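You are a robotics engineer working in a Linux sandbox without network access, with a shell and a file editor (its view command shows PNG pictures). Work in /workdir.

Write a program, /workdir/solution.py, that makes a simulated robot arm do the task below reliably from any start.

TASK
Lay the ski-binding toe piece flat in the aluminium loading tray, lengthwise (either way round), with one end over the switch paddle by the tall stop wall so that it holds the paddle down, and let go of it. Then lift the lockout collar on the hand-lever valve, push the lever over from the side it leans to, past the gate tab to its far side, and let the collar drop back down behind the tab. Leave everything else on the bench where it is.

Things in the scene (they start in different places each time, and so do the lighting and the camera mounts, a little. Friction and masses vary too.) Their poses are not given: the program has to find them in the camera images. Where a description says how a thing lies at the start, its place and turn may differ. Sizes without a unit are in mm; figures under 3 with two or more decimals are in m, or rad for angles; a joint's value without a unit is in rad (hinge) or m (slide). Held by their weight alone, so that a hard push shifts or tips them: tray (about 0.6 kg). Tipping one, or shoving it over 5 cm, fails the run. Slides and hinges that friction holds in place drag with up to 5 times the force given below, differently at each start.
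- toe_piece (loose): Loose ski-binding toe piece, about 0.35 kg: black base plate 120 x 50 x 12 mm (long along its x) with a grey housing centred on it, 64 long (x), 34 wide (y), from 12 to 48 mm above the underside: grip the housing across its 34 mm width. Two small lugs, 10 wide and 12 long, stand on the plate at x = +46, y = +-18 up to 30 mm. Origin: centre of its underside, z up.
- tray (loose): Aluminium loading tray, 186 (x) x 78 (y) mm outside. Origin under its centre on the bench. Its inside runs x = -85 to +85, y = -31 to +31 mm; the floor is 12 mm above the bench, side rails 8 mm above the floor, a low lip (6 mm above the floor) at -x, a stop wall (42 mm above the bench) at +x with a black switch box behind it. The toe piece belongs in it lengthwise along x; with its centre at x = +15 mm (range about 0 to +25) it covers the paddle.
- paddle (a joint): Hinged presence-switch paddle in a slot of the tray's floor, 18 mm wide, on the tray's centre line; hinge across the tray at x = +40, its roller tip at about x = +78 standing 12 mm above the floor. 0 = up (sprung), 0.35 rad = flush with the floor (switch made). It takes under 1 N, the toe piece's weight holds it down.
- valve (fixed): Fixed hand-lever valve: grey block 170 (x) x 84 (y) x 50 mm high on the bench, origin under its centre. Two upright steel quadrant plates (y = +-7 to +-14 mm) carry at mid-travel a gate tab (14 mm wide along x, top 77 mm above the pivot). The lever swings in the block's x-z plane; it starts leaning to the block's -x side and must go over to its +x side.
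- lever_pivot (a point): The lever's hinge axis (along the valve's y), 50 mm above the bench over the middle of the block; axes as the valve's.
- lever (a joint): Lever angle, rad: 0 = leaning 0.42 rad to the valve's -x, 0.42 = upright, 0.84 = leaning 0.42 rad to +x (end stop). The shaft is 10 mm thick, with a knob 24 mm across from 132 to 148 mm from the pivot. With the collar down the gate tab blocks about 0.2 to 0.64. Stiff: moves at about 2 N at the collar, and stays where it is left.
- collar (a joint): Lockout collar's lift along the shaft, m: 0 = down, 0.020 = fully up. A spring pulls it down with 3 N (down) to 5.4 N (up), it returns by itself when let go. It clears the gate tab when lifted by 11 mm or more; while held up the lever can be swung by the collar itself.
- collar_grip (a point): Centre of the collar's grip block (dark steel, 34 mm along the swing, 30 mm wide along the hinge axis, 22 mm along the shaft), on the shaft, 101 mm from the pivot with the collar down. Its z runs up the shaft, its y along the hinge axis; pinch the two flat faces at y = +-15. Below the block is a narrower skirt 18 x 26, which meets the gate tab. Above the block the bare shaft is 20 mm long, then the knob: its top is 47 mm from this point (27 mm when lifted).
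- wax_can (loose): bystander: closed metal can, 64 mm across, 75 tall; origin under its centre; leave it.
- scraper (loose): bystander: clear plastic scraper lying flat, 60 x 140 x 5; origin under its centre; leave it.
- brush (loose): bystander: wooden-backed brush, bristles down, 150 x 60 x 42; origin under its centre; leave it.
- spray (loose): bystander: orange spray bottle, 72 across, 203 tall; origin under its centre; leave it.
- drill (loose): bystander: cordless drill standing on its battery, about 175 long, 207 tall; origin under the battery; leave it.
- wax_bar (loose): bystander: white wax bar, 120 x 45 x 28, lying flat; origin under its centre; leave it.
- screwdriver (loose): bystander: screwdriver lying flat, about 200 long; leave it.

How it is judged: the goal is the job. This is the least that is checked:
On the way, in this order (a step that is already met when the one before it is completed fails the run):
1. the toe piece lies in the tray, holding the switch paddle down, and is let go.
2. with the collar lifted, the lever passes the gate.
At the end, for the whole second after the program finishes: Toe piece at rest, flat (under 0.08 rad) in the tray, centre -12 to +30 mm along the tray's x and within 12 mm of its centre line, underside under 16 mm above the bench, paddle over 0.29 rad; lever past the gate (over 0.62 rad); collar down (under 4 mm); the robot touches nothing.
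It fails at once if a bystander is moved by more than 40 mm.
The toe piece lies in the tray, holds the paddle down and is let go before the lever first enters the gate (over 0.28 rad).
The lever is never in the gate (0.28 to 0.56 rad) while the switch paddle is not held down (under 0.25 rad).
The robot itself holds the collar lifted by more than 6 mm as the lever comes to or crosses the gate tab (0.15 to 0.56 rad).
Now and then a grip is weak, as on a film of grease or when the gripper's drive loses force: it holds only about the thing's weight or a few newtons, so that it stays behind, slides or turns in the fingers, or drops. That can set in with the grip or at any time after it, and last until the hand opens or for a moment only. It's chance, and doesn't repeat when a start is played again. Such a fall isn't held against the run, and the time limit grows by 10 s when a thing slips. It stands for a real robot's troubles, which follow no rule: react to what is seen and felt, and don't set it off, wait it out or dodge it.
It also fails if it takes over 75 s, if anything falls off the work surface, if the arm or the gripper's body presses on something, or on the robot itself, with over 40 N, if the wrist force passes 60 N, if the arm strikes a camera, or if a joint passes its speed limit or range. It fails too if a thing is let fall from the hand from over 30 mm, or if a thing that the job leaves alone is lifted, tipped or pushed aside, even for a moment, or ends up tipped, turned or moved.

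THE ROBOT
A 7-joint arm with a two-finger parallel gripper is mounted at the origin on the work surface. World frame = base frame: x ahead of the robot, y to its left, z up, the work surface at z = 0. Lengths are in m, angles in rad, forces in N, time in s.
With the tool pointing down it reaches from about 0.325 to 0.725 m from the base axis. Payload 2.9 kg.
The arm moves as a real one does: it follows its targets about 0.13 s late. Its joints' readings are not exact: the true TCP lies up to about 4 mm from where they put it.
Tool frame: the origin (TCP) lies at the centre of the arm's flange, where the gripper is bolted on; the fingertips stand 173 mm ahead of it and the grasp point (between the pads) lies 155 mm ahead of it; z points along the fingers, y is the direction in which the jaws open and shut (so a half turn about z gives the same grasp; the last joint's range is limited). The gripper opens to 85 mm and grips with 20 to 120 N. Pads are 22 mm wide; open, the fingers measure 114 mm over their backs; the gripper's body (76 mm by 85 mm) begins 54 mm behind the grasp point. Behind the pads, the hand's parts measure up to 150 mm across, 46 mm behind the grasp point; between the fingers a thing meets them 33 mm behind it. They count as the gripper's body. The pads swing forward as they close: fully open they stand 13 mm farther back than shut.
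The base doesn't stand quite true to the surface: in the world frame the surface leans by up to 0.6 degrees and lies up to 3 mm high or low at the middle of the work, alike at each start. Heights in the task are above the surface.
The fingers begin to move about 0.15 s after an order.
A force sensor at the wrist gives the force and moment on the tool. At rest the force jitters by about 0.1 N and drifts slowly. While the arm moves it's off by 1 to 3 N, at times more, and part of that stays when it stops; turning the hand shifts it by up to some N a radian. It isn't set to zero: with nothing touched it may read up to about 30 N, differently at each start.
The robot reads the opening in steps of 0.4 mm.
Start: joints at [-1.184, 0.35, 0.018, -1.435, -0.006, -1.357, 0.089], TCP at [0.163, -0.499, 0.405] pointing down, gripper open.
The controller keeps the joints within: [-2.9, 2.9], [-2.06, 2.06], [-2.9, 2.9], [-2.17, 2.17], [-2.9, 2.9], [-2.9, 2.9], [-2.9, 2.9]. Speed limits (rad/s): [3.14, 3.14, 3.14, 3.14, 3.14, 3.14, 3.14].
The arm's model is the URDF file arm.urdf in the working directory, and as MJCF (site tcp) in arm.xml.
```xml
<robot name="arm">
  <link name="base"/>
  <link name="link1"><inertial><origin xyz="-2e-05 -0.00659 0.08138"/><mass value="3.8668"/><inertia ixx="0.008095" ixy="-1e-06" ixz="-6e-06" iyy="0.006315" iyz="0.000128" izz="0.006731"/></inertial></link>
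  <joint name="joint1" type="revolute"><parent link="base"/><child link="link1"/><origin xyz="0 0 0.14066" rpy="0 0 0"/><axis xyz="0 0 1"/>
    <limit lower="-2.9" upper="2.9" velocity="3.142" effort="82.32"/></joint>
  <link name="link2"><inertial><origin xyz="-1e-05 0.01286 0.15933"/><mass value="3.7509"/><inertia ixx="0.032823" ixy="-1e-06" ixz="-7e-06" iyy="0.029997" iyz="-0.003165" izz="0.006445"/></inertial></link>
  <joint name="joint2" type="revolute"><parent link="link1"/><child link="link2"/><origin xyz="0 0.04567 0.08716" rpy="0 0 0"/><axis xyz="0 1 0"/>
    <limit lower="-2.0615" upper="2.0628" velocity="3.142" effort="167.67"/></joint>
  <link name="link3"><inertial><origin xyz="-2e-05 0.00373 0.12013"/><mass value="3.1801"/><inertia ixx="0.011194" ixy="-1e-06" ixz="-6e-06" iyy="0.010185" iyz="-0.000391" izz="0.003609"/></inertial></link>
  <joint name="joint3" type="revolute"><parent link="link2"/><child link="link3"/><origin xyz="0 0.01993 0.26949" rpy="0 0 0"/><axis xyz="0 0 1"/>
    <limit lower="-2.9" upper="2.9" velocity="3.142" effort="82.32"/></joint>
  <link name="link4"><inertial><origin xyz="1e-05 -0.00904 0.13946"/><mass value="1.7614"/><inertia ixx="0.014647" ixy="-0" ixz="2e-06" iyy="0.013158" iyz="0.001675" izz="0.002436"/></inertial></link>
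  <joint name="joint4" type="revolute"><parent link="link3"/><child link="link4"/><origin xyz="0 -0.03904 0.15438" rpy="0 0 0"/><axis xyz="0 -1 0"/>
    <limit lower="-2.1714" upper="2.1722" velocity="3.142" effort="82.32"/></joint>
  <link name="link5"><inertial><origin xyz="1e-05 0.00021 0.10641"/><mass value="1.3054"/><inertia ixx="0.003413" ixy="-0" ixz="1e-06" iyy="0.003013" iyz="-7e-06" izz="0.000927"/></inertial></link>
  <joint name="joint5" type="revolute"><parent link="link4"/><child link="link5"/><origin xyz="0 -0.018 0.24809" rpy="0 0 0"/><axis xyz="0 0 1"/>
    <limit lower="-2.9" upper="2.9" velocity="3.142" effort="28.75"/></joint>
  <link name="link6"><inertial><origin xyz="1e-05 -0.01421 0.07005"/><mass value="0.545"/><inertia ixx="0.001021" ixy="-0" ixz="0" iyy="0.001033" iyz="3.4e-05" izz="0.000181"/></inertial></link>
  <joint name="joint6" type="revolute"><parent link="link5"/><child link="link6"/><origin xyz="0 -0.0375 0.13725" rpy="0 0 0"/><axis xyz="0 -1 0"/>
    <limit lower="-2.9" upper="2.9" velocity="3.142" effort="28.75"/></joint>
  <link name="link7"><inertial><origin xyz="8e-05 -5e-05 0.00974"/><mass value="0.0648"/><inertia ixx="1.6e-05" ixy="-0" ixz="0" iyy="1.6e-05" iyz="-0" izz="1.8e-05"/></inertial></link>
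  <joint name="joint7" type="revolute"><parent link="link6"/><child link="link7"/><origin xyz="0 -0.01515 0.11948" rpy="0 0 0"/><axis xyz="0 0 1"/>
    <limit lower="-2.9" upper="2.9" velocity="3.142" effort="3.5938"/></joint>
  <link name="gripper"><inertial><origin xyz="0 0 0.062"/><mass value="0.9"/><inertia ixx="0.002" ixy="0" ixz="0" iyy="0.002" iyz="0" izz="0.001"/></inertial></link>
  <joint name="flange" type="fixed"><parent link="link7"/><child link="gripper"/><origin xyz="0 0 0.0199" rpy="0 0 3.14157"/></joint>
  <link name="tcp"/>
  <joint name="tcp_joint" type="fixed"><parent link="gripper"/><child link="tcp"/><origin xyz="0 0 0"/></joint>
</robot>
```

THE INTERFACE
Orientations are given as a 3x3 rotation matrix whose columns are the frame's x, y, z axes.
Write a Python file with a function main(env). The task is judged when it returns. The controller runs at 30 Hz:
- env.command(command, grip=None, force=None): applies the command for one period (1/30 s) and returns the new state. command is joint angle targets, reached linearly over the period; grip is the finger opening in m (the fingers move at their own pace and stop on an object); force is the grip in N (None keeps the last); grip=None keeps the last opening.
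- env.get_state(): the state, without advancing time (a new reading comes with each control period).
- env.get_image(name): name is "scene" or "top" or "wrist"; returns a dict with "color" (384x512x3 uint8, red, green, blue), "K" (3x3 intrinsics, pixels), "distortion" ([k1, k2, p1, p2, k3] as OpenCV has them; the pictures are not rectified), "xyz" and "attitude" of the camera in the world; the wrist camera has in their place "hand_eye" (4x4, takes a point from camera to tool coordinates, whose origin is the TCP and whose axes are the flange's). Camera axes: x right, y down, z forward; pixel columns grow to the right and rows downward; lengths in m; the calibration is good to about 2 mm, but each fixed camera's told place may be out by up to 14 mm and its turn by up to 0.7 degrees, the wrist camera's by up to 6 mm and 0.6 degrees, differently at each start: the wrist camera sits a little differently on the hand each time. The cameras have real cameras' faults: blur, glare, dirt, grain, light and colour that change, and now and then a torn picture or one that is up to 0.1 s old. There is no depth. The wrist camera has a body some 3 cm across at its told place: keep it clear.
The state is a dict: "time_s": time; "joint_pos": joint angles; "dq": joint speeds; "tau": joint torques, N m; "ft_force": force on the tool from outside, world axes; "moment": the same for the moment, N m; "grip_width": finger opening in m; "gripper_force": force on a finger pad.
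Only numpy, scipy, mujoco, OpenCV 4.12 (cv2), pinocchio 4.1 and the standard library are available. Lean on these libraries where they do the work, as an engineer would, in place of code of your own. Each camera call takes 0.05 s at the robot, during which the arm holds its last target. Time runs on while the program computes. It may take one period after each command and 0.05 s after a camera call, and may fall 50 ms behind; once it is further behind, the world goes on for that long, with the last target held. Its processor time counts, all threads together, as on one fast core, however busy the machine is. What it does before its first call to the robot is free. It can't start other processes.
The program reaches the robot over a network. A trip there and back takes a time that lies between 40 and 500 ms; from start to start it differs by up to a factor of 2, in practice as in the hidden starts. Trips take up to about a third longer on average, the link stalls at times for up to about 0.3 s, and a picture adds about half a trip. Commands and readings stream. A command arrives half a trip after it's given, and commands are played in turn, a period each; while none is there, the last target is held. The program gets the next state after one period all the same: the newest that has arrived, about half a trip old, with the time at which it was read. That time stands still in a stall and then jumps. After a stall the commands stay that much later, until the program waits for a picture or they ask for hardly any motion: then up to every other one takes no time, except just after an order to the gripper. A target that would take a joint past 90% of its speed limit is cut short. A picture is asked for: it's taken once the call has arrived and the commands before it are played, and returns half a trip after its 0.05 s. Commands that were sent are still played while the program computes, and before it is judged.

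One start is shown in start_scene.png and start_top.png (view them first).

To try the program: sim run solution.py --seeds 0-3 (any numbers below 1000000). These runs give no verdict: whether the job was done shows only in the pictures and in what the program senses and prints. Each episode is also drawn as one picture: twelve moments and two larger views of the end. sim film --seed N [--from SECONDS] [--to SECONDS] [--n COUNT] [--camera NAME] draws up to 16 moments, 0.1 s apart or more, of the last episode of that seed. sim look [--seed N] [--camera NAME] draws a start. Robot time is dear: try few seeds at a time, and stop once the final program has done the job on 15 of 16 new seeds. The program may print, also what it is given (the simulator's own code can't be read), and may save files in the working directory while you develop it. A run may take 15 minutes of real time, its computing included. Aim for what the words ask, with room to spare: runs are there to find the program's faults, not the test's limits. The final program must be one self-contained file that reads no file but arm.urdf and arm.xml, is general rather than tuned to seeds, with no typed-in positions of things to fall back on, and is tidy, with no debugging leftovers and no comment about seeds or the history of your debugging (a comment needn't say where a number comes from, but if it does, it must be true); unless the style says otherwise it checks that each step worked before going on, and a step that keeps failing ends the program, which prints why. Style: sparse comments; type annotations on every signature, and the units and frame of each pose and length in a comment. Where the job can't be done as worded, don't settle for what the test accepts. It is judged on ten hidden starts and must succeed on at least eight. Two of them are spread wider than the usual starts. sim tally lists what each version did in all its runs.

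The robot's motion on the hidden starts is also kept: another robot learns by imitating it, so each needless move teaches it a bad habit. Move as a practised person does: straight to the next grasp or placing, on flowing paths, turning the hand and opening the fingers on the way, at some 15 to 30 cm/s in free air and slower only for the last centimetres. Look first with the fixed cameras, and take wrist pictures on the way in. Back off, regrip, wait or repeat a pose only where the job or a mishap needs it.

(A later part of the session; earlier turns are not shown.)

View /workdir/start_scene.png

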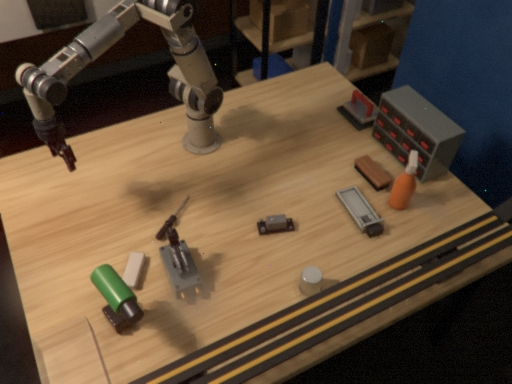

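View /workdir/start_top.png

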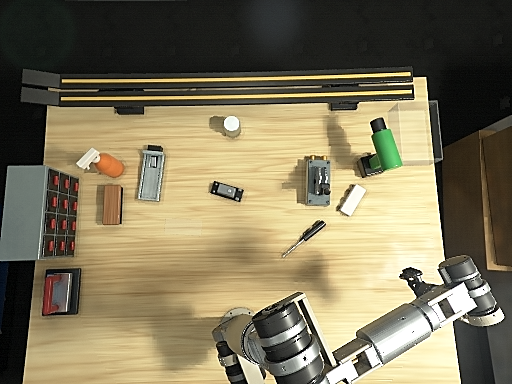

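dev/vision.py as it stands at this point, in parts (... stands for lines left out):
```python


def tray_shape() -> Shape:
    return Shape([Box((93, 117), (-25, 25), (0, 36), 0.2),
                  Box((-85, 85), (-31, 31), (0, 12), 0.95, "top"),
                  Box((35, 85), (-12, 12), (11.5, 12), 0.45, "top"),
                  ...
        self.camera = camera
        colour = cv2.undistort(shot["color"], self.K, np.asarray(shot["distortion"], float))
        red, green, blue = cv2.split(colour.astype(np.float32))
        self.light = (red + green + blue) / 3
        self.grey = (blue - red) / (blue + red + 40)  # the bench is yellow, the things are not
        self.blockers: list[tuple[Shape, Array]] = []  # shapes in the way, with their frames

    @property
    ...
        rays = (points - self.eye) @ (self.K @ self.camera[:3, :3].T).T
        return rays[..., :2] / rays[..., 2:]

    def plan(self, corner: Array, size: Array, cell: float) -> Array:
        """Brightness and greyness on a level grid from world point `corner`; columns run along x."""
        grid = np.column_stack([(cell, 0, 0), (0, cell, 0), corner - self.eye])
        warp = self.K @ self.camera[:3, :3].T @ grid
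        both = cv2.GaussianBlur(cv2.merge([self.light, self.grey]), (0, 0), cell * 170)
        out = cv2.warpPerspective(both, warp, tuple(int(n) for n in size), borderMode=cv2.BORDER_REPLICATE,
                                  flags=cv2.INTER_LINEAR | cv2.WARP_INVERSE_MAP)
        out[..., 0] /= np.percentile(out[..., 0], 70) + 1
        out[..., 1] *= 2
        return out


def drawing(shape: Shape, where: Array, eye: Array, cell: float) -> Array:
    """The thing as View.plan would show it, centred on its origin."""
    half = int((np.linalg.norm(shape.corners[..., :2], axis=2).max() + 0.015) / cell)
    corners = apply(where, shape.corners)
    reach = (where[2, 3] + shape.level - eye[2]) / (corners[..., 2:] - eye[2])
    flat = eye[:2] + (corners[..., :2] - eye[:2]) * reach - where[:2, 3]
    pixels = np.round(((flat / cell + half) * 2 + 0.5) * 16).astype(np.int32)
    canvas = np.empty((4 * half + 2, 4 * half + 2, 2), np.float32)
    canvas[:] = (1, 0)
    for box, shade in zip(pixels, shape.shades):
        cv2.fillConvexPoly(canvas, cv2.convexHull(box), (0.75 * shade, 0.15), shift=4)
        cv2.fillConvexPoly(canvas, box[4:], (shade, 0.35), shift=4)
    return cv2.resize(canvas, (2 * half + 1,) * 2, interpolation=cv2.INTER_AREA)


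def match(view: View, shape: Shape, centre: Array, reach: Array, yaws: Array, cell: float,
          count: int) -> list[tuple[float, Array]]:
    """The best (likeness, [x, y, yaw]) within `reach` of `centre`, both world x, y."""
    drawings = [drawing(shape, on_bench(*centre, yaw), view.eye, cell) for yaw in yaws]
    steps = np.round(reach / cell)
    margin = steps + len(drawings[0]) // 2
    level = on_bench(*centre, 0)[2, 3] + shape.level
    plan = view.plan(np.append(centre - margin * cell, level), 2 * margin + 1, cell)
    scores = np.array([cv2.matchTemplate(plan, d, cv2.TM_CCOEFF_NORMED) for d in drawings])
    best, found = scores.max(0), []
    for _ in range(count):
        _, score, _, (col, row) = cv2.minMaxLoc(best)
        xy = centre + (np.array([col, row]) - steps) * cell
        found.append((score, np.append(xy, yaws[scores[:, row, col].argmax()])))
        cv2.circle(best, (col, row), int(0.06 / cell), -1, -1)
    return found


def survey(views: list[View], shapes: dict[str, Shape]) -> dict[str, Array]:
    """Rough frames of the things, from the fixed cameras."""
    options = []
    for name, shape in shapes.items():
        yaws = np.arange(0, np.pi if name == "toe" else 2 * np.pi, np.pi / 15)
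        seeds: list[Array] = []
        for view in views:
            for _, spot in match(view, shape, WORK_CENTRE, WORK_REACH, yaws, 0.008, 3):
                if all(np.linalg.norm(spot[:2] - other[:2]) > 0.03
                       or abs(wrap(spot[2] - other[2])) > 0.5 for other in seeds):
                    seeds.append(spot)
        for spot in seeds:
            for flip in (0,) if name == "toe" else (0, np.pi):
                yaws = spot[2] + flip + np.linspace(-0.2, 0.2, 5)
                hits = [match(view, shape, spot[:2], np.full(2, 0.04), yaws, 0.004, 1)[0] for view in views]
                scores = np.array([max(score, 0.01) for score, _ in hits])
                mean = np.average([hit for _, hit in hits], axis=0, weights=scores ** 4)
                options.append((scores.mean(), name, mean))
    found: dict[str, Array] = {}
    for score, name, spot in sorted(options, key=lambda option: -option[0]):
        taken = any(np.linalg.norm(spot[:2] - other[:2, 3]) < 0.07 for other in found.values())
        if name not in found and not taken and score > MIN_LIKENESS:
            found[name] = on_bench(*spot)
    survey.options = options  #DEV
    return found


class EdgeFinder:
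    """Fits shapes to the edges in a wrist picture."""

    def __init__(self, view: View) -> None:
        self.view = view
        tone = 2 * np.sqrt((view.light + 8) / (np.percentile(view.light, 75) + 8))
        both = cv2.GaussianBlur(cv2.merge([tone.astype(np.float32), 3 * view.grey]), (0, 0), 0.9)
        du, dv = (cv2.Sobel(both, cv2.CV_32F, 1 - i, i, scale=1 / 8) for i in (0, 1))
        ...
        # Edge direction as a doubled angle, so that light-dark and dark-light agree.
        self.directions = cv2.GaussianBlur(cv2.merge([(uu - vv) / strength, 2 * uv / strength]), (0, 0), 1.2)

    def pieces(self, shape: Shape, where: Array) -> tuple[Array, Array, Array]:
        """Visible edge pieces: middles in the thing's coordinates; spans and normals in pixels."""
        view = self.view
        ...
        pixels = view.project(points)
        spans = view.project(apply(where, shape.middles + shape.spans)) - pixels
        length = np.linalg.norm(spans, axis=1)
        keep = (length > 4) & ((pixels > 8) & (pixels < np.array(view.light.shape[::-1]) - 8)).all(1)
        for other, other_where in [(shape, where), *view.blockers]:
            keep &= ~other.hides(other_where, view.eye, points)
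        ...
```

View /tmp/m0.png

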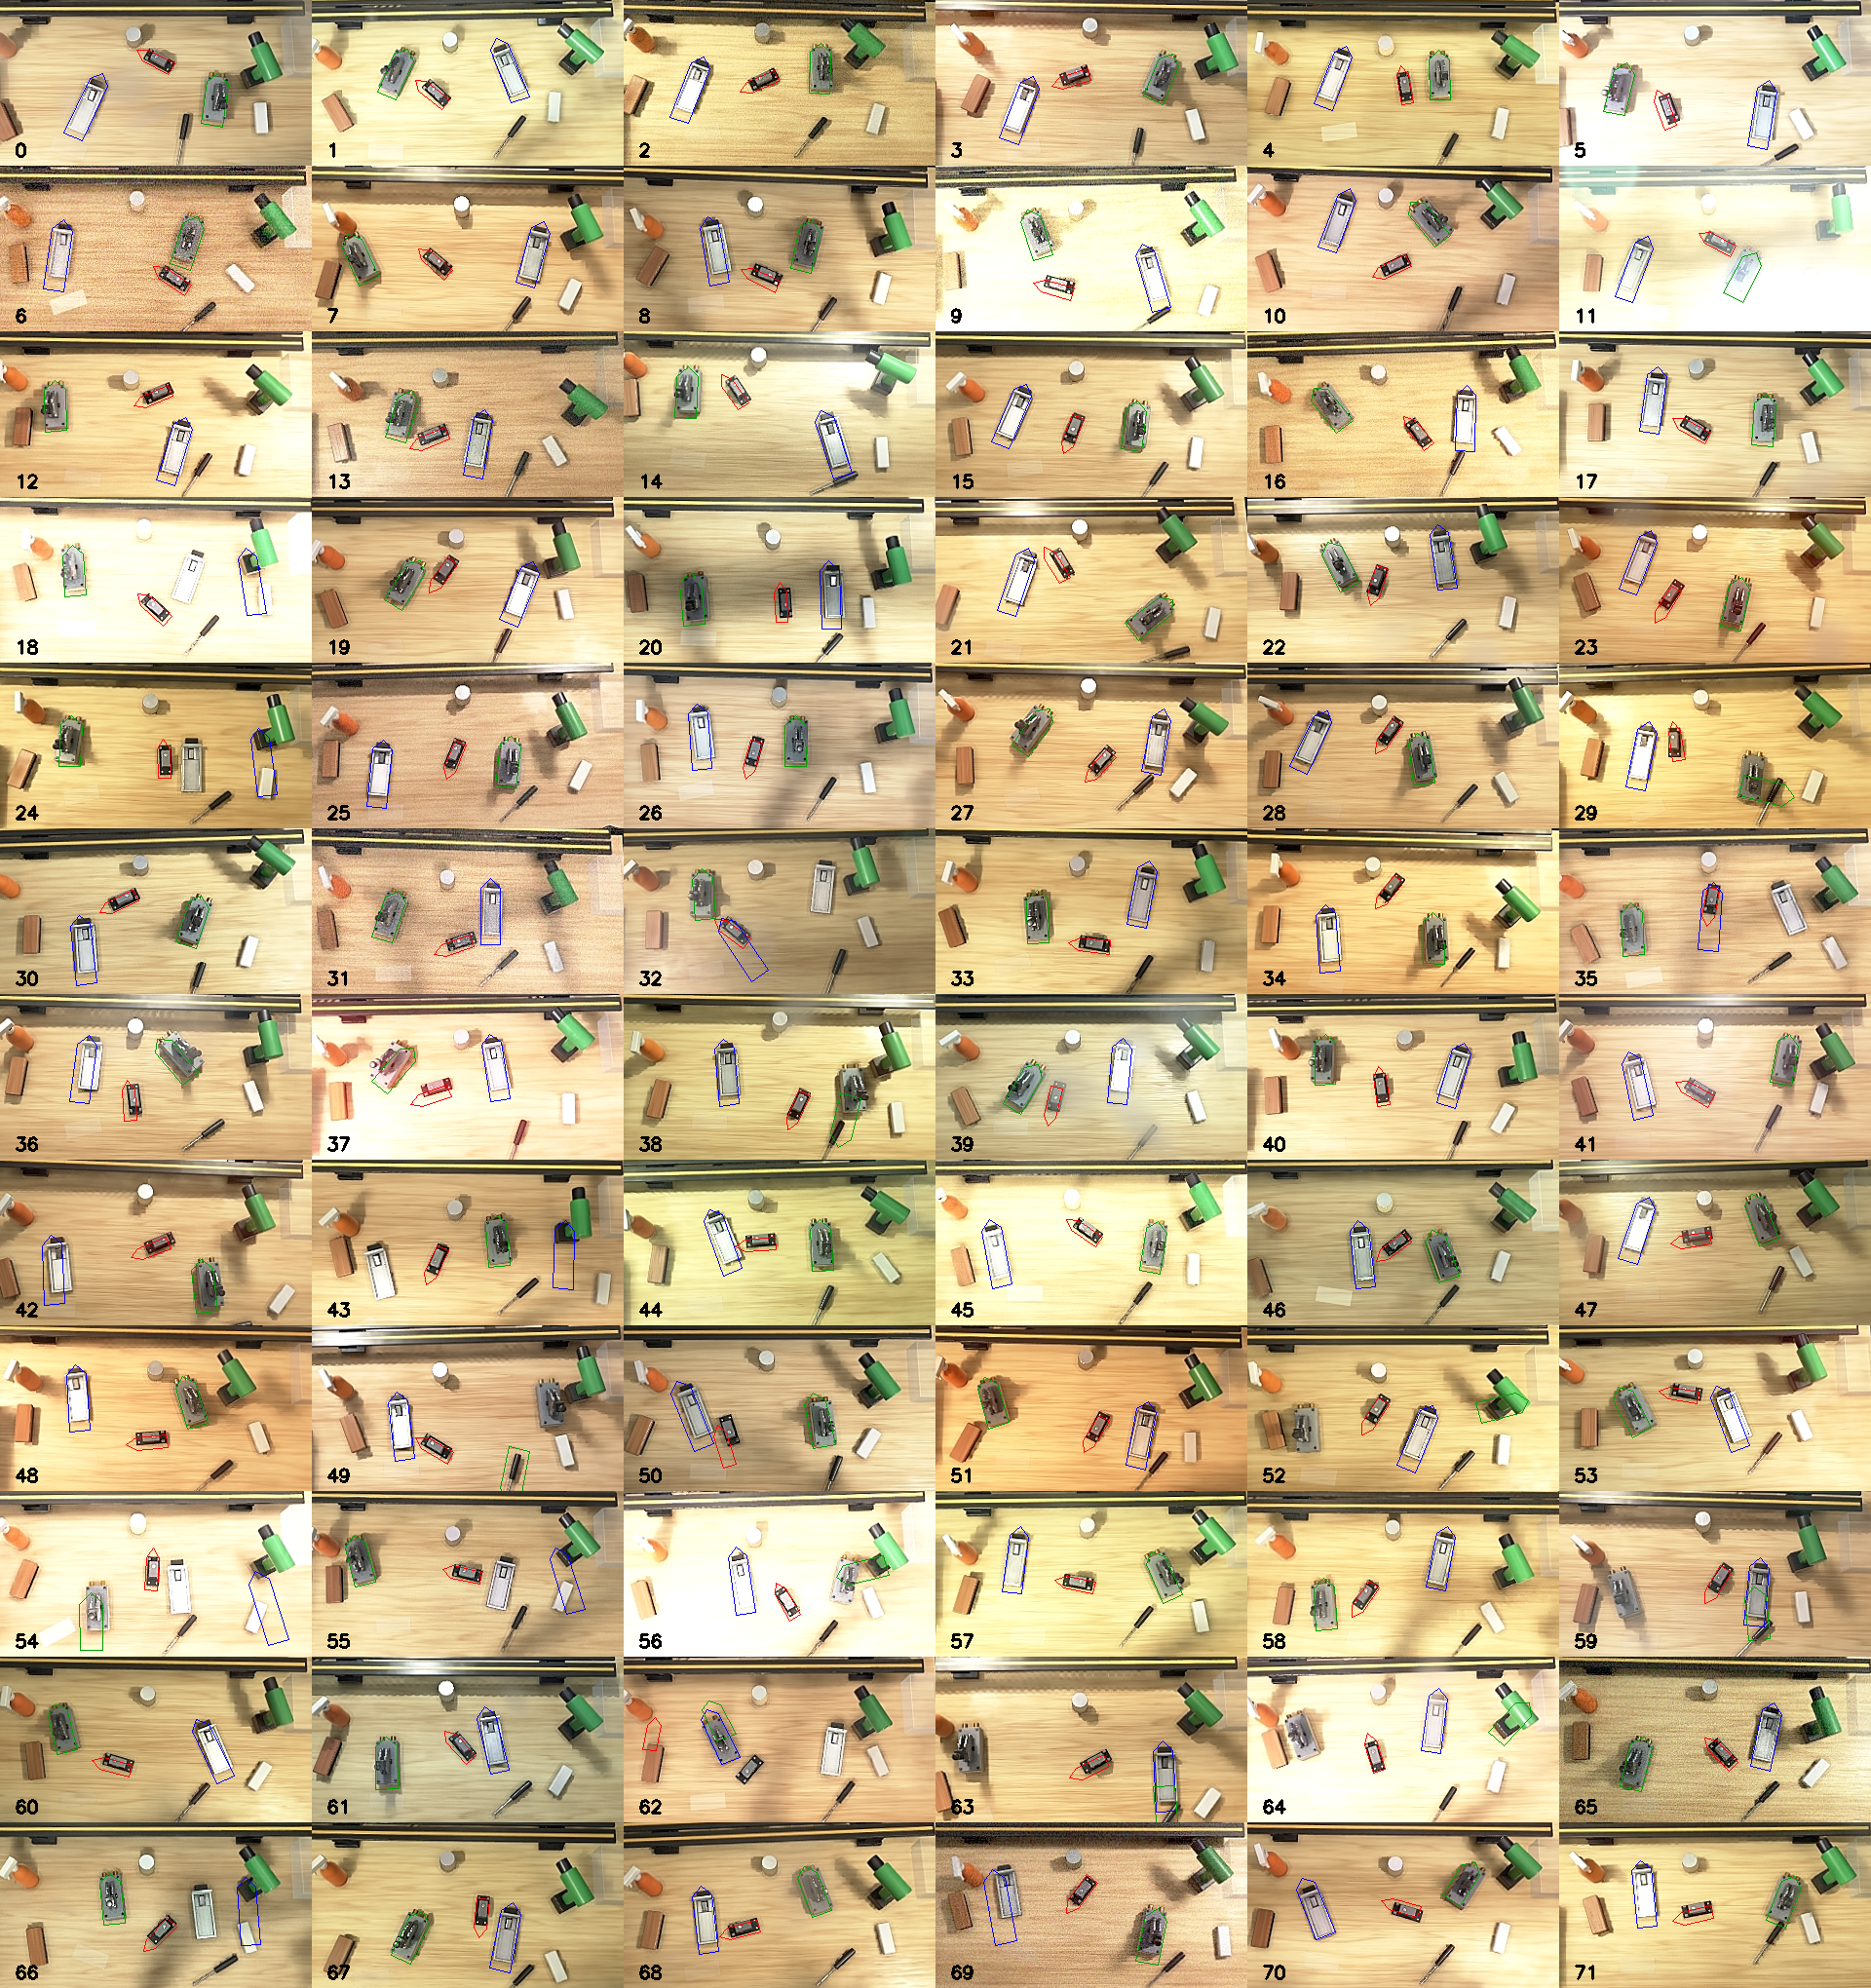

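```bash
cd /workdir; python - <<'E'
import re
s=open('dev/vision.py').read()
a=s.index('    def plan(self');b=s.index('def survey(')
s=s[:a]+'''    def plan(self, corner: Array, size: Array, cell: float) -> Array:
        """Features on a level grid that starts at the world point `corner`; columns run along x."""
        grid = np.column_stack([(cell / 2, 0, 0), (0, cell / 2, 0), corner - (cell / 4, cell / 4, 0) - self.eye])
        size = size.astype(int)
        fine = cv2.warpPerspective(self.tones, self.K @ self.camera[:3, :3].T @ grid, tuple(2 * size),
                                   flags=cv2.INTER_LINEAR | cv2.WARP_INVERSE_MAP,
                                   borderMode=cv2.BORDER_REPLICATE)
        return features(cv2.resize(fine, tuple(size), interpolation=cv2.INTER_AREA))


def slopes(tones: Array) -> list[Array]:
    """Change of each tone per pixel, along rows and along columns."""
    return [cv2.Sobel(tones, cv2.CV_32F, 1 - i, i, scale=1 / 8) for i in (0, 1)]


def directions(du: Array, dv: Array, faint: float) -> Array:
    """Edge direction as a doubled angle, so that light-dark and dark-light agree; fades below `faint`."""
    uu, vv, uv = (p[..., 0] + p[..., 1] for p in (du * du, dv * dv, du * dv))
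    strength = uu + vv + faint ** 2
    return cv2.merge([(uu - vv) / strength, 2 * uv / strength])


def features(tones: Array) -> Array:
    return cv2.merge([tones, directions(*slopes(tones), P['faint'])])


def template(shape: Shape, where: Array, eye: Array, cell: float) -> tuple[Array, Array]:
    """The thing as View.plan would show it, centred on its origin, and the cells that it bears on."""
    half = int((np.linalg.norm(shape.corners[..., :2], axis=2).max() + 0.015) / cell)
    corners = apply(where, shape.corners)
    reach = (where[2, 3] + shape.level - eye[2]) / (corners[..., 2:] - eye[2])
    flat = eye[:2] + (corners[..., :2] - eye[:2]) * reach - where[:2, 3]
    pixels = np.round(((flat / cell + half) * 2 + 0.5) * 16).astype(np.int32)
    canvas = np.zeros((4 * half + 2, 4 * half + 2, 2), np.float32)
    for box, shade in zip(pixels, shape.shades):
        cv2.fillConvexPoly(canvas, cv2.convexHull(box), (2 * np.sqrt(0.75 * shade) - 2, P['side']), shift=4)
        cv2.fillConvexPoly(canvas, box[4:], (2 * np.sqrt(shade) - 2, 0.5), shift=4)
    tones = cv2.resize(cv2.blur(canvas, (3, 3)), (2 * half + 1,) * 2, interpolation=cv2.INTER_AREA)
    mask = cv2.dilate(np.float32(tones[..., 1] > 0.1), None, iterations=round(P['ring'] / cell))
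    drawn = features(tones)
    drawn[..., :2] -= np.float32(cv2.mean(tones, np.uint8(mask))[:2])
    return drawn * mask[..., None], mask


def likeness(plan: Array, drawn: Array, mask: Array) -> Array:
    """Correlation of tones plus that of edge directions, for each place of the template on the plan."""
    def slide(picture: Array, kernel: Array) -> Array:
        return cv2.matchTemplate(np.ascontiguousarray(picture), np.ascontiguousarray(kernel), cv2.TM_CCORR)

    area = mask.sum()
    tones, edges = plan[..., :2], plan[..., 2:]
    spread = slide(tones[..., 0] ** 2 + tones[..., 1] ** 2, mask) - (slide(tones[..., 0], mask) ** 2 + slide(tones[..., 1], mask) ** 2) / area
    a = slide(tones, drawn[..., :2]) / np.sqrt((spread + 0.005 * area) * np.square(drawn[..., :2]).sum())
    b = slide(edges, drawn[..., 2:]) / np.square(drawn[..., 2:]).sum()
    return P['wa'] * a + (1 - P['wa']) * b


def match(view: View, shape: Shape, centre: Array, reach: Array, yaws: Array, cell: float,
          count: int) -> list[tuple[float, Array]]:
    """The best (likeness, [x, y, yaw]) within `reach` of `centre`, both world x, y."""
    templates = [template(shape, on_bench(*centre, yaw), view.eye, cell) for yaw in yaws]
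    steps = np.round(reach / cell)
    margin = steps + len(templates[0][0]) // 2
    level = on_bench(*centre, 0)[2, 3] + shape.level
    plan = view.plan(np.append(centre - margin * cell, level), 2 * margin + 1, cell)
    scores = np.array([likeness(plan, *t) for t in templates])
    best, found = scores.max(0), []
    for _ in range(count):
        _, score, _, (col, row) = cv2.minMaxLoc(best)
        xy = centre + (np.array([col, row]) - steps) * cell
        found.append((score, np.append(xy, yaws[scores[:, row, col].argmax()])))
        cv2.circle(best, (col, row), int(0.06 / cell), -1, -1)
    return found


'''+s[b:]
s=s.replace('''        self.light = (red + green + blue) / 3
        self.grey = (blue - red) / (blue + red + 40)  # the bench is yellow, the things are not
''','''        light = (red + green + blue) / 3 + 8
        grey = (blue - red) / (blue + red + 40)  # the bench is yellow, the things are not
        self.tones = cv2.merge([2 * np.sqrt(light / float(np.percentile(light[::4, ::4], 75))), 3 * grey])
''')
a=s.index('        tone = 2 * np.sqrt((view.light');b=s.index('    def pieces(')
s=s[:a]+'''        du, dv = slopes(cv2.GaussianBlur(view.tones, (0, 0), 0.9))
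        self.slopes = cv2.merge([du, dv])
        self.grain = max(float(np.median(np.linalg.norm(self.slopes[::4, ::4], axis=2))), 0.008)
        self.directions = cv2.GaussianBlur(directions(du, dv, 4 * self.grain), (0, 0), 1.2)

'''+s[b:]
s=s.replace('view.light.shape[::-1]','view.tones.shape[1::-1]').replace('Box((93, 117), (-25, 25)','Box((93, 116.5), (-23.5, 23.5)')
open('dev/vision.py','w').write(s)
E
echo "P=dict(faint=.06,side=.25,ring=.008,wa=.4)" >> dev/const.py
cat dev/head.py dev/const.py dev/vision.py > dev/V.py; OMP_NUM_THREADS=1 python dev/an3.py
```

View /tmp/m0.png

```text
0 1.27 | toe 0.66 -0.08 r0.67  1.05 s0.76 f0.00 o0.34  | tray 0.47  0.21 r0.51 -0.42 s0.68 f0.40 o0.39  | valve 0.49 -0.30 r0.57 -0.11 s0.66 f0.50 o0.29  
1 1.27 | toe 0.54  0.07 r0.55  0.84 s0.72 f0.00 o0.34  | tray 0.62 -0.23 r0.66  0.32 s0.73 f0.45 o0.43  | valve 0.61  0.24 r0.66 -0.42 s0.61 f0.50 o0.32  
2 1.24 | toe 0.59 -0.01 r0.59  2.09 s0.74 f0.00 o0.33  | tray 0.55  0.28 r0.62 -0.32 s0.71 f0.42 o0.31  | valve 0.63 -0.24 r0.67  0.00 s0.59 f0.42 o0.36  
3 1.25 | toe 0.58  0.04 r0.58  1.98 s0.66 f0.00 o0.36  | tray 0.44  0.26 r0.51 -0.32 s0.70 f0.44 o0.38  | valve 0.57 -0.30 r0.65 -0.42 s0.62 f0.45 o0.37  
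4 1.23 | toe 0.56 -0.04 r0.56  0.21 s0.75 f0.00 o0.36  | tray 0.60  0.25 r0.65 -0.32 s0.71 f0.45 o0.40  | valve 0.60 -0.18 r0.63  0.00 s0.62 f0.46 o0.30  
5 1.37 | toe 0.46  0.12 r0.48  0.32 s0.71 f0.00 o0.37  | tray 0.43 -0.26 r0.50 -0.21 s0.73 f0.41 o0.29  | valve 0.53  0.32 r0.62 -0.21 s0.48 f0.32 o0.44!!
6 1.34 | toe 0.50 -0.13 r0.52  1.05 s0.43 f0.00 o0.39!!| tray 0.57  0.31 r0.65 -0.10 s0.62 f0.37 o0.33  | valve 0.60 -0.18 r0.63 -0.31 s0.51 f0.42 o0.27  
7 1.26 | toe 0.51  0.10 r0.52  0.84 s0.73 f0.00 o0.33  | tray 0.54 -0.30 r0.61 -0.21 s0.76 f0.46 o0.40  | valve 0.52  0.40 r0.65  0.52 s0.54 f0.44 o0.42  
8 1.37 | toe 0.47 -0.03 r0.47  1.16 s0.75 f0.00 o0.36  | tray 0.57  0.17 r0.59  0.21 s0.69 f0.43 o0.44  | valve 0.58 -0.19 r0.61 -0.21 s0.66 f0.51 o0.29  
9 1.37 | toe 0.43  0.08 r0.43  1.26 s0.70 f0.00 o0.36  | tray 0.45 -0.31 r0.54  0.21 s0.69 f0.46 o0.28  | valve 0.64  0.16 r0.65  0.35 s0.50 f0.32 o0.37  
10 1.31 | toe 0.48 -0.04 r0.48  1.99 s0.77 f0.00 o0.30  | tray 0.65  0.20 r0.68 -0.31 s0.76 f0.46 o0.35  | valve 0.66 -0.18 r0.68  0.73 s0.55 f0.40 o0.30  
11 1.29 | toe 0.60 -0.06 r0.60  1.10 s0.74 f0.00 o0.38  | tray 0.50  0.30 r0.58 -0.42 s0.68 f0.34 o0.37  | valve 0.46 -0.15 r0.48 -0.52 s0.50 f0.40 o0.29  
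12 1.36 | toe 0.66 -0.08 r0.66  1.98 s0.80 f0.00 o0.44  | tray 0.42 -0.15 r0.45 -0.31 s0.69 f0.42 o0.30  | valve 0.59  0.33 r0.68  0.06 s0.56 f0.42 o0.38  
13 1.42 | toe 0.48  0.09 r0.49  1.93 s0.76 f0.00 o0.36  | tray 0.45 -0.09 r0.45 -0.21 s0.77 f0.45 o0.33  | valve 0.55  0.22 r0.59 -0.21 s0.57 f0.37 o0.42  
14 1.39 | toe 0.64  0.11 r0.65  0.63 s0.76 f0.00 o0.33  | tray 0.44 -0.29 r0.52  0.31 s0.70 f0.53 o0.32  | valve 0.63  0.31 r0.70  0.00 s0.61 f0.38 o0.38  
15 1.15 | toe 0.49  0.04 r0.50  2.78 s0.79 f0.00 o0.39  | tray 0.55  0.28 r0.62 -0.38 s0.73 f0.47 o0.37  | valve 0.50 -0.21 r0.54 -0.11 s0.66 f0.47 o0.33  
16 1.16 | toe 0.50 -0.09 r0.51  0.63 s0.72 f0.00 o0.34  | tray 0.55 -0.28 r0.62 -0.11 s0.71 f0.43 o0.35  | valve 0.62  0.26 r0.67  0.62 s0.63 f0.45 o0.42  
17 1.33 | toe 0.50  0.04 r0.51  1.05 s0.72 f0.00 o0.32  | tray 0.61  0.21 r0.64 -0.11 s0.67 f0.41 o0.38  | valve 0.53 -0.23 r0.58 -0.10 s0.65 f0.48 o0.38  
18 1.35 | toe 0.43 -0.03 r0.43  0.84 s0.69 f0.00 o0.31  | tray 0.54 -0.17 r0.57 -0.32 s0.61 f0.34 o0.29  | valve 0.57  0.30 r0.65  0.11 s0.55 f0.38 o0.23  
19 1.32 | toe 0.62  0.02 r0.62  2.51 s0.71 f0.00 o0.36  | tray 0.52 -0.29 r0.60 -0.32 s0.72 f0.43 o0.36  | valve 0.56  0.18 r0.59 -0.52 s0.61 f0.48 o0.42  
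20 1.32 | toe 0.46 -0.10 r0.47  0.00 s0.76 f0.00 o0.37  | tray 0.50 -0.30 r0.58  0.00 s0.75 f0.43 o0.35  | valve 0.48  0.26 r0.54  0.10 s0.65 f0.46 o0.34  
21 1.31 | toe 0.66  0.03 r0.66  0.53 s0.69 f0.00 o0.29  | tray 0.60  0.19 r0.63 -0.32 s0.67 f0.46 o0.31  | valve 0.45 -0.32 r0.55 -0.94 s0.54 f0.39 o0.33  
22 1.17 | toe 0.57  0.06 r0.57  2.82 s0.69 f0.00 o0.31  | tray 0.64 -0.21 r0.67  0.10 s0.72 f0.49 o0.39  | valve 0.62  0.22 r0.66  0.52 s0.62 f0.39 o0.39  
23 1.34 | toe 0.48  0.12 r0.49  2.61 s0.73 f0.00 o0.33  | tray 0.62  0.25 r0.67 -0.32 s0.76 f0.47 o0.40  | valve 0.45 -0.14 r0.47 -0.21 s0.68 f0.50 o0.32  
24 1.24 | toe 0.51 -0.07 r0.52  0.05 s0.76 f0.00 o0.38  | tray 0.48 -0.17 r0.51  0.00 s0.76 f0.47 o0.38  | valve 0.57  0.32 r0.66 -0.11 s0.58 f0.36 o0.39  
25 1.29 | toe 0.51 -0.01 r0.51  2.72 s0.78 f0.00 o0.36  | tray 0.45  0.30 r0.54 -0.11 s0.72 f0.45 o0.39  | valve 0.46 -0.23 r0.51 -0.11 s0.61 f0.44 o0.30  
26 1.37 | toe 0.54  0.06 r0.54  2.83 s0.80 f0.00 o0.38  | tray 0.60  0.27 r0.66  0.11 s0.72 f0.43 o0.39  | valve 0.57 -0.12 r0.58  0.00 s0.65 f0.48 o0.32  
27 1.38 | toe 0.49 -0.09 r0.49  2.41 s0.72 f0.00 o0.31  | tray 0.56 -0.31 r0.64 -0.11 s0.66 f0.46 o0.41  | valve 0.60  0.20 r0.63 -0.63 s0.57 f0.42 o0.35  
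28 1.33 | toe 0.64  0.02 r0.64  2.51 s0.84 f0.00 o0.40  | tray 0.61  0.34 r0.70 -0.42 s0.77 f0.48 o0.38  | valve 0.52 -0.11 r0.53  0.15 s0.63 f0.46 o0.33  
29 1.26 | toe 0.58  0.13 r0.60  0.00 s0.62 f0.00 o0.31  | tray 0.54  0.27 r0.60 -0.21 s0.63 f0.39 o0.34  | valve 0.43 -0.17 r0.46 -0.21 s0.55 f0.41 o0.34  
30 1.39 | toe 0.63  0.07 r0.64  1.98 s0.83 f0.00 o0.46  | tray 0.44  0.23 r0.49  0.04 s0.74 f0.45 o0.38  | valve 0.52 -0.20 r0.56 -0.42 s0.64 f0.47 o0.37  
31 1.32 | toe 0.46 -0.05 r0.46  1.88 s0.75 f0.00 o0.35  | tray 0.58 -0.18 r0.61  0.00 s0.71 f0.42 o0.33  | valve 0.55  0.24 r0.60 -0.31 s0.57 f0.39 o0.36  
32 1.41 | toe 0.48  0.12 r0.49  0.84 s0.74 f0.00 o0.33  | tray 0.63 -0.24 r0.68 -0.11 s0.70 f0.44 o0.28  | valve 0.61  0.24 r0.66 -0.07 s0.54 f0.36 o0.31  
33 1.30 | toe 0.42 -0.05 r0.42  1.40 s0.72 f0.00 o0.35  | tray 0.60 -0.24 r0.65 -0.21 s0.77 f0.45 o0.38  | valve 0.50  0.18 r0.53  0.11 s0.62 f0.45 o0.36  
34 1.30 | toe 0.67 -0.01 r0.67  2.51 s0.78 f0.00 o0.35  | tray 0.46  0.24 r0.52  0.10 s0.72 f0.45 o0.34  | valve 0.45 -0.19 r0.49  0.00 s0.62 f0.45 o0.31  
35 1.38 | toe 0.62 -0.04 r0.62  2.93 s0.80 f0.00 o0.35  | tray 0.57 -0.34 r0.67  0.32 s0.71 f0.46 o0.36  | valve 0.50  0.28 r0.57  0.11 s0.61 f0.45 o0.27  
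36 1.39 | toe 0.47  0.01 r0.47  0.11 s0.78 f0.00 o0.36  | tray 0.60  0.19 r0.63 -0.10 s0.74 f0.47 o0.37  | valve 0.64 -0.18 r0.66  0.74 s0.56 f0.35 o0.32  
37 1.40 | toe 0.53  0.09 r0.53  1.87 s0.67 f0.00 o0.33  | tray 0.62 -0.16 r0.64  0.16 s0.68 f0.40 o0.34  | valve 0.62  0.28 r0.67 -0.54 s0.49 f0.36 o0.33  
38 1.31 | toe 0.43 -0.11 r0.45  2.72 s0.80 f0.00 o0.35  | tray 0.56  0.17 r0.59  0.10 s0.73 f0.47 o0.35  | valve 0.49 -0.33 r0.59  0.10 s0.49 f0.35 o0.36  
39 1.44 | toe 0.48  0.08 r0.48  2.91 s0.70 f0.00 o0.32  | tray 0.59 -0.19 r0.62 -0.13 s0.61 f0.38 o0.35  | valve 0.53  0.20 r0.57 -0.53 s0.64 f0.48 o0.36  
40 1.24 | toe 0.54  0.05 r0.54  0.10 s0.69 f0.00 o0.30  | tray 0.59 -0.24 r0.63 -0.32 s0.74 f0.43 o0.32  | valve 0.64  0.29 r0.70 -0.01 s0.54 f0.40 o0.40  
41 1.30 | toe 0.49  0.01 r0.49  1.05 s0.78 f0.00 o0.36  | tray 0.52  0.24 r0.57  0.21 s0.71 f0.43 o0.42  | valve 0.61 -0.34 r0.70 -0.21 s0.67 f0.49 o0.28  
42 1.38 | toe 0.55 -0.08 r0.56  1.99 s0.77 f0.00 o0.31  | tray 0.45  0.30 r0.54  0.11 s0.71 f0.44 o0.38  | valve 0.38 -0.28 r0.48  0.11 s0.62 f0.48 o0.31  
43 1.34 | toe 0.49  0.07 r0.50  2.72 s0.72 f0.00 o0.32  | tray 0.43  0.29 r0.52  0.21 s0.68 f0.40 o0.35  | valve 0.56 -0.17 r0.58  0.11 s0.61 f0.44 o0.31  
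44 1.38 | toe 0.59  0.01 r0.59  1.61 s0.72 f0.00 o0.35  | tray 0.60  0.16 r0.62  0.32 s0.64 f0.37 o0.32  | valve 0.56 -0.23 r0.60  0.01 s0.60 f0.44 o0.32  
45 1.36 | toe 0.61 -0.02 r0.61  0.95 s0.69 f0.00 o0.35  | tray 0.51  0.34 r0.62  0.21 s0.62 f0.37 o0.37  | valve 0.54 -0.28 r0.61 -0.20 s0.60 f0.45 o0.28  
46 1.41 | toe 0.54 -0.03 r0.54  2.20 s0.81 f0.00 o0.29  | tray 0.49  0.11 r0.50  0.10 s0.68 f0.43 o0.32  | valve 0.48 -0.21 r0.52  0.32 s0.63 f0.46 o0.29  
47 1.25 | toe 0.58  0.02 r0.58  1.68 s0.75 f0.00 o0.40  | tray 0.62  0.26 r0.67 -0.32 s0.66 f0.44 o0.36  | valve 0.63 -0.24 r0.67  0.27 s0.56 f0.39 o0.34  
48 1.29 | toe 0.43 -0.02 r0.43  1.68 s0.73 f0.00 o0.35  | tray 0.59  0.28 r0.66  0.11 s0.67 f0.40 o0.33  | valve 0.58 -0.18 r0.60  0.32 s0.56 f0.38 o0.34  
49 1.34 | toe 0.42  0.09 r0.43  1.00 s0.79 f0.00 o0.37  | tray 0.51  0.23 r0.56  0.10 s0.67 f0.44 o0.37  | valve 0.57 -0.37 r0.68  0.00 s0.59 f0.41 o0.32  
50 1.37 | toe 0.53  0.13 r0.55  0.32 s0.48 f0.00 o0.47!!| tray 0.59  0.25 r0.64  0.42 s0.56 f0.43 o0.50  | valve 0.48 -0.22 r0.53  0.11 s0.39 f0.34 o0.38!!
51 1.40 | toe 0.51 -0.09 r0.52  2.64 s0.58 f0.00 o0.34  | tray 0.47 -0.26 r0.54 -0.21 s0.73 f0.41 o0.30  | valve 0.59  0.34 r0.68  0.31 s0.54 f0.39 o0.42  
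52 1.37 | toe 0.58  0.03 r0.58  2.61 s0.73 f0.00 o0.35  | tray 0.47 -0.14 r0.49 -0.42 s0.75 f0.46 o0.30  | valve 0.50  0.30 r0.58  0.06 s0.49 f0.38 o0.41  
53 1.36 | toe 0.61  0.03 r0.62  1.36 s0.77 f0.00 o0.38  | tray 0.51 -0.16 r0.53  0.32 s0.71 f0.44 o0.38  | valve 0.55  0.23 r0.59  0.42 s0.60 f0.44 o0.30  
54 1.35 | toe 0.55 -0.04 r0.55 -0.10 s0.48 f0.00 o0.46!!| tray 0.54 -0.15 r0.56  0.09 s0.46 f0.26 o0.39  | valve 0.40  0.19 r0.44 -0.01 s0.36 f0.27 o0.35!!
55 1.34 | toe 0.55 -0.05 r0.56  1.36 s0.72 f0.00 o0.32  | tray 0.50 -0.19 r0.54 -0.21 s0.78 f0.43 o0.35  | valve 0.59  0.38 r0.71  0.31 s0.53 f0.45 o0.36  
56 1.40 | toe 0.45 -0.09 r0.46  0.52 s0.55 f0.00 o0.37  | tray 0.52  0.09 r0.53  0.21 s0.54 f0.26 o0.34  | valve 0.51 -0.32 r0.60 -0.25 s0.53 f0.41 o0.29  
57 1.41 | toe 0.53  0.02 r0.54  1.36 s0.68 f0.00 o0.38  | tray 0.62  0.27 r0.67 -0.11 s0.67 f0.41 o0.34  | valve 0.55 -0.33 r0.64  0.42 s0.59 f0.39 o0.29  
58 1.32 | toe 0.49  0.13 r0.51  2.51 s0.78 f0.00 o0.40  | tray 0.64 -0.17 r0.66 -0.21 s0.69 f0.47 o0.36  | valve 0.44  0.30 r0.53  0.11 s0.66 f0.47 o0.31  
59 1.41 | toe 0.56 -0.10 r0.57  2.57 s0.74 f0.00 o0.39  | tray 0.49 -0.25 r0.56 -0.11 s0.75 f0.46 o0.38  | valve 0.48  0.27 r0.55  0.32 s0.57 f0.45 o0.42  
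60 1.35 | toe 0.45  0.10 r0.46  1.31 s0.78 f0.00 o0.44  | tray 0.51 -0.29 r0.59  0.42 s0.72 f0.42 o0.38  | valve 0.58  0.32 r0.66  0.27 s0.61 f0.48 o0.29  
61 1.31 | toe 0.55 -0.04 r0.55  0.73 s0.78 f0.00 o0.35  | tray 0.57 -0.17 r0.60  0.21 s0.71 f0.48 o0.37  | valve 0.47  0.26 r0.54  0.03 s0.63 f0.46 o0.31  
62 1.37 | toe 0.43  0.06 r0.43  2.41 s0.42 f0.00 o0.37  | tray 0.49 -0.29 r0.57 -0.22 s0.44 f0.30 o0.36  | valve 0.54  0.18 r0.57  0.42 s0.43 f0.29 o0.30  
63 1.38 | toe 0.47 -0.09 r0.48  2.09 s0.73 f0.00 o0.38  | tray 0.40 -0.37 r0.55  0.00 s0.78 f0.51 o0.44  | valve 0.52  0.40 r0.66  0.06 s0.50 f0.33 o0.43  
64 1.26 | toe 0.50  0.06 r0.50  0.24 s0.65 f0.00 o0.31  | tray 0.62 -0.18 r0.64 -0.14 s0.63 f0.38 o0.30  | valve 0.58  0.35 r0.68  0.32 s0.47 f0.38 o0.32  
65 1.21 | toe 0.50 -0.08 r0.51  0.74 s0.73 f0.00 o0.30  | tray 0.57 -0.26 r0.62 -0.21 s0.69 f0.38 o0.34  | valve 0.44  0.25 r0.51 -0.28 s0.58 f0.41 o0.46  
66 1.23 | toe 0.46 -0.05 r0.46  2.34 s0.76 f0.00 o0.37  | tray 0.52 -0.22 r0.56  0.10 s0.72 f0.44 o0.41  | valve 0.58  0.15 r0.60  0.10 s0.71 f0.53 o0.30  
67 1.31 | toe 0.55 -0.13 r0.57  3.03 s0.76 f0.00 o0.45  | tray 0.45 -0.23 r0.50 -0.21 s0.75 f0.43 o0.40  | valve 0.44  0.15 r0.47 -0.42 s0.63 f0.50 o0.41  
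68 1.29 | toe 0.49  0.12 r0.51  1.78 s0.80 f0.00 o0.39  | tray 0.53  0.27 r0.60  0.10 s0.74 f0.45 o0.35  | valve 0.62 -0.17 r0.64  0.24 s0.57 f0.42 o0.31  
69 1.37 | toe 0.67 -0.00 r0.67  2.51 s0.49 f0.00 o0.47!!| tray 0.59  0.30 r0.66  0.20 s0.50 f0.28 o0.46!!| valve 0.43 -0.28 r0.51 -0.21 s0.41 f0.33 o0.35  
70 1.37 | toe 0.49 -0.07 r0.50  1.26 s0.77 f0.00 o0.47  | tray 0.47  0.28 r0.55  0.39 s0.72 f0.41 o0.42  | valve 0.60 -0.31 r0.67 -0.57 s0.59 f0.45 o0.29  
71 1.39 | toe 0.54  0.03 r0.54  1.78 s0.78 f0.00 o0.37  | tray 0.62  0.24 r0.66  0.10 s0.72 f0.43 o0.37  | valve 0.57 -0.31 r0.65 -0.42 s0.65 f0.48 o0.33
```

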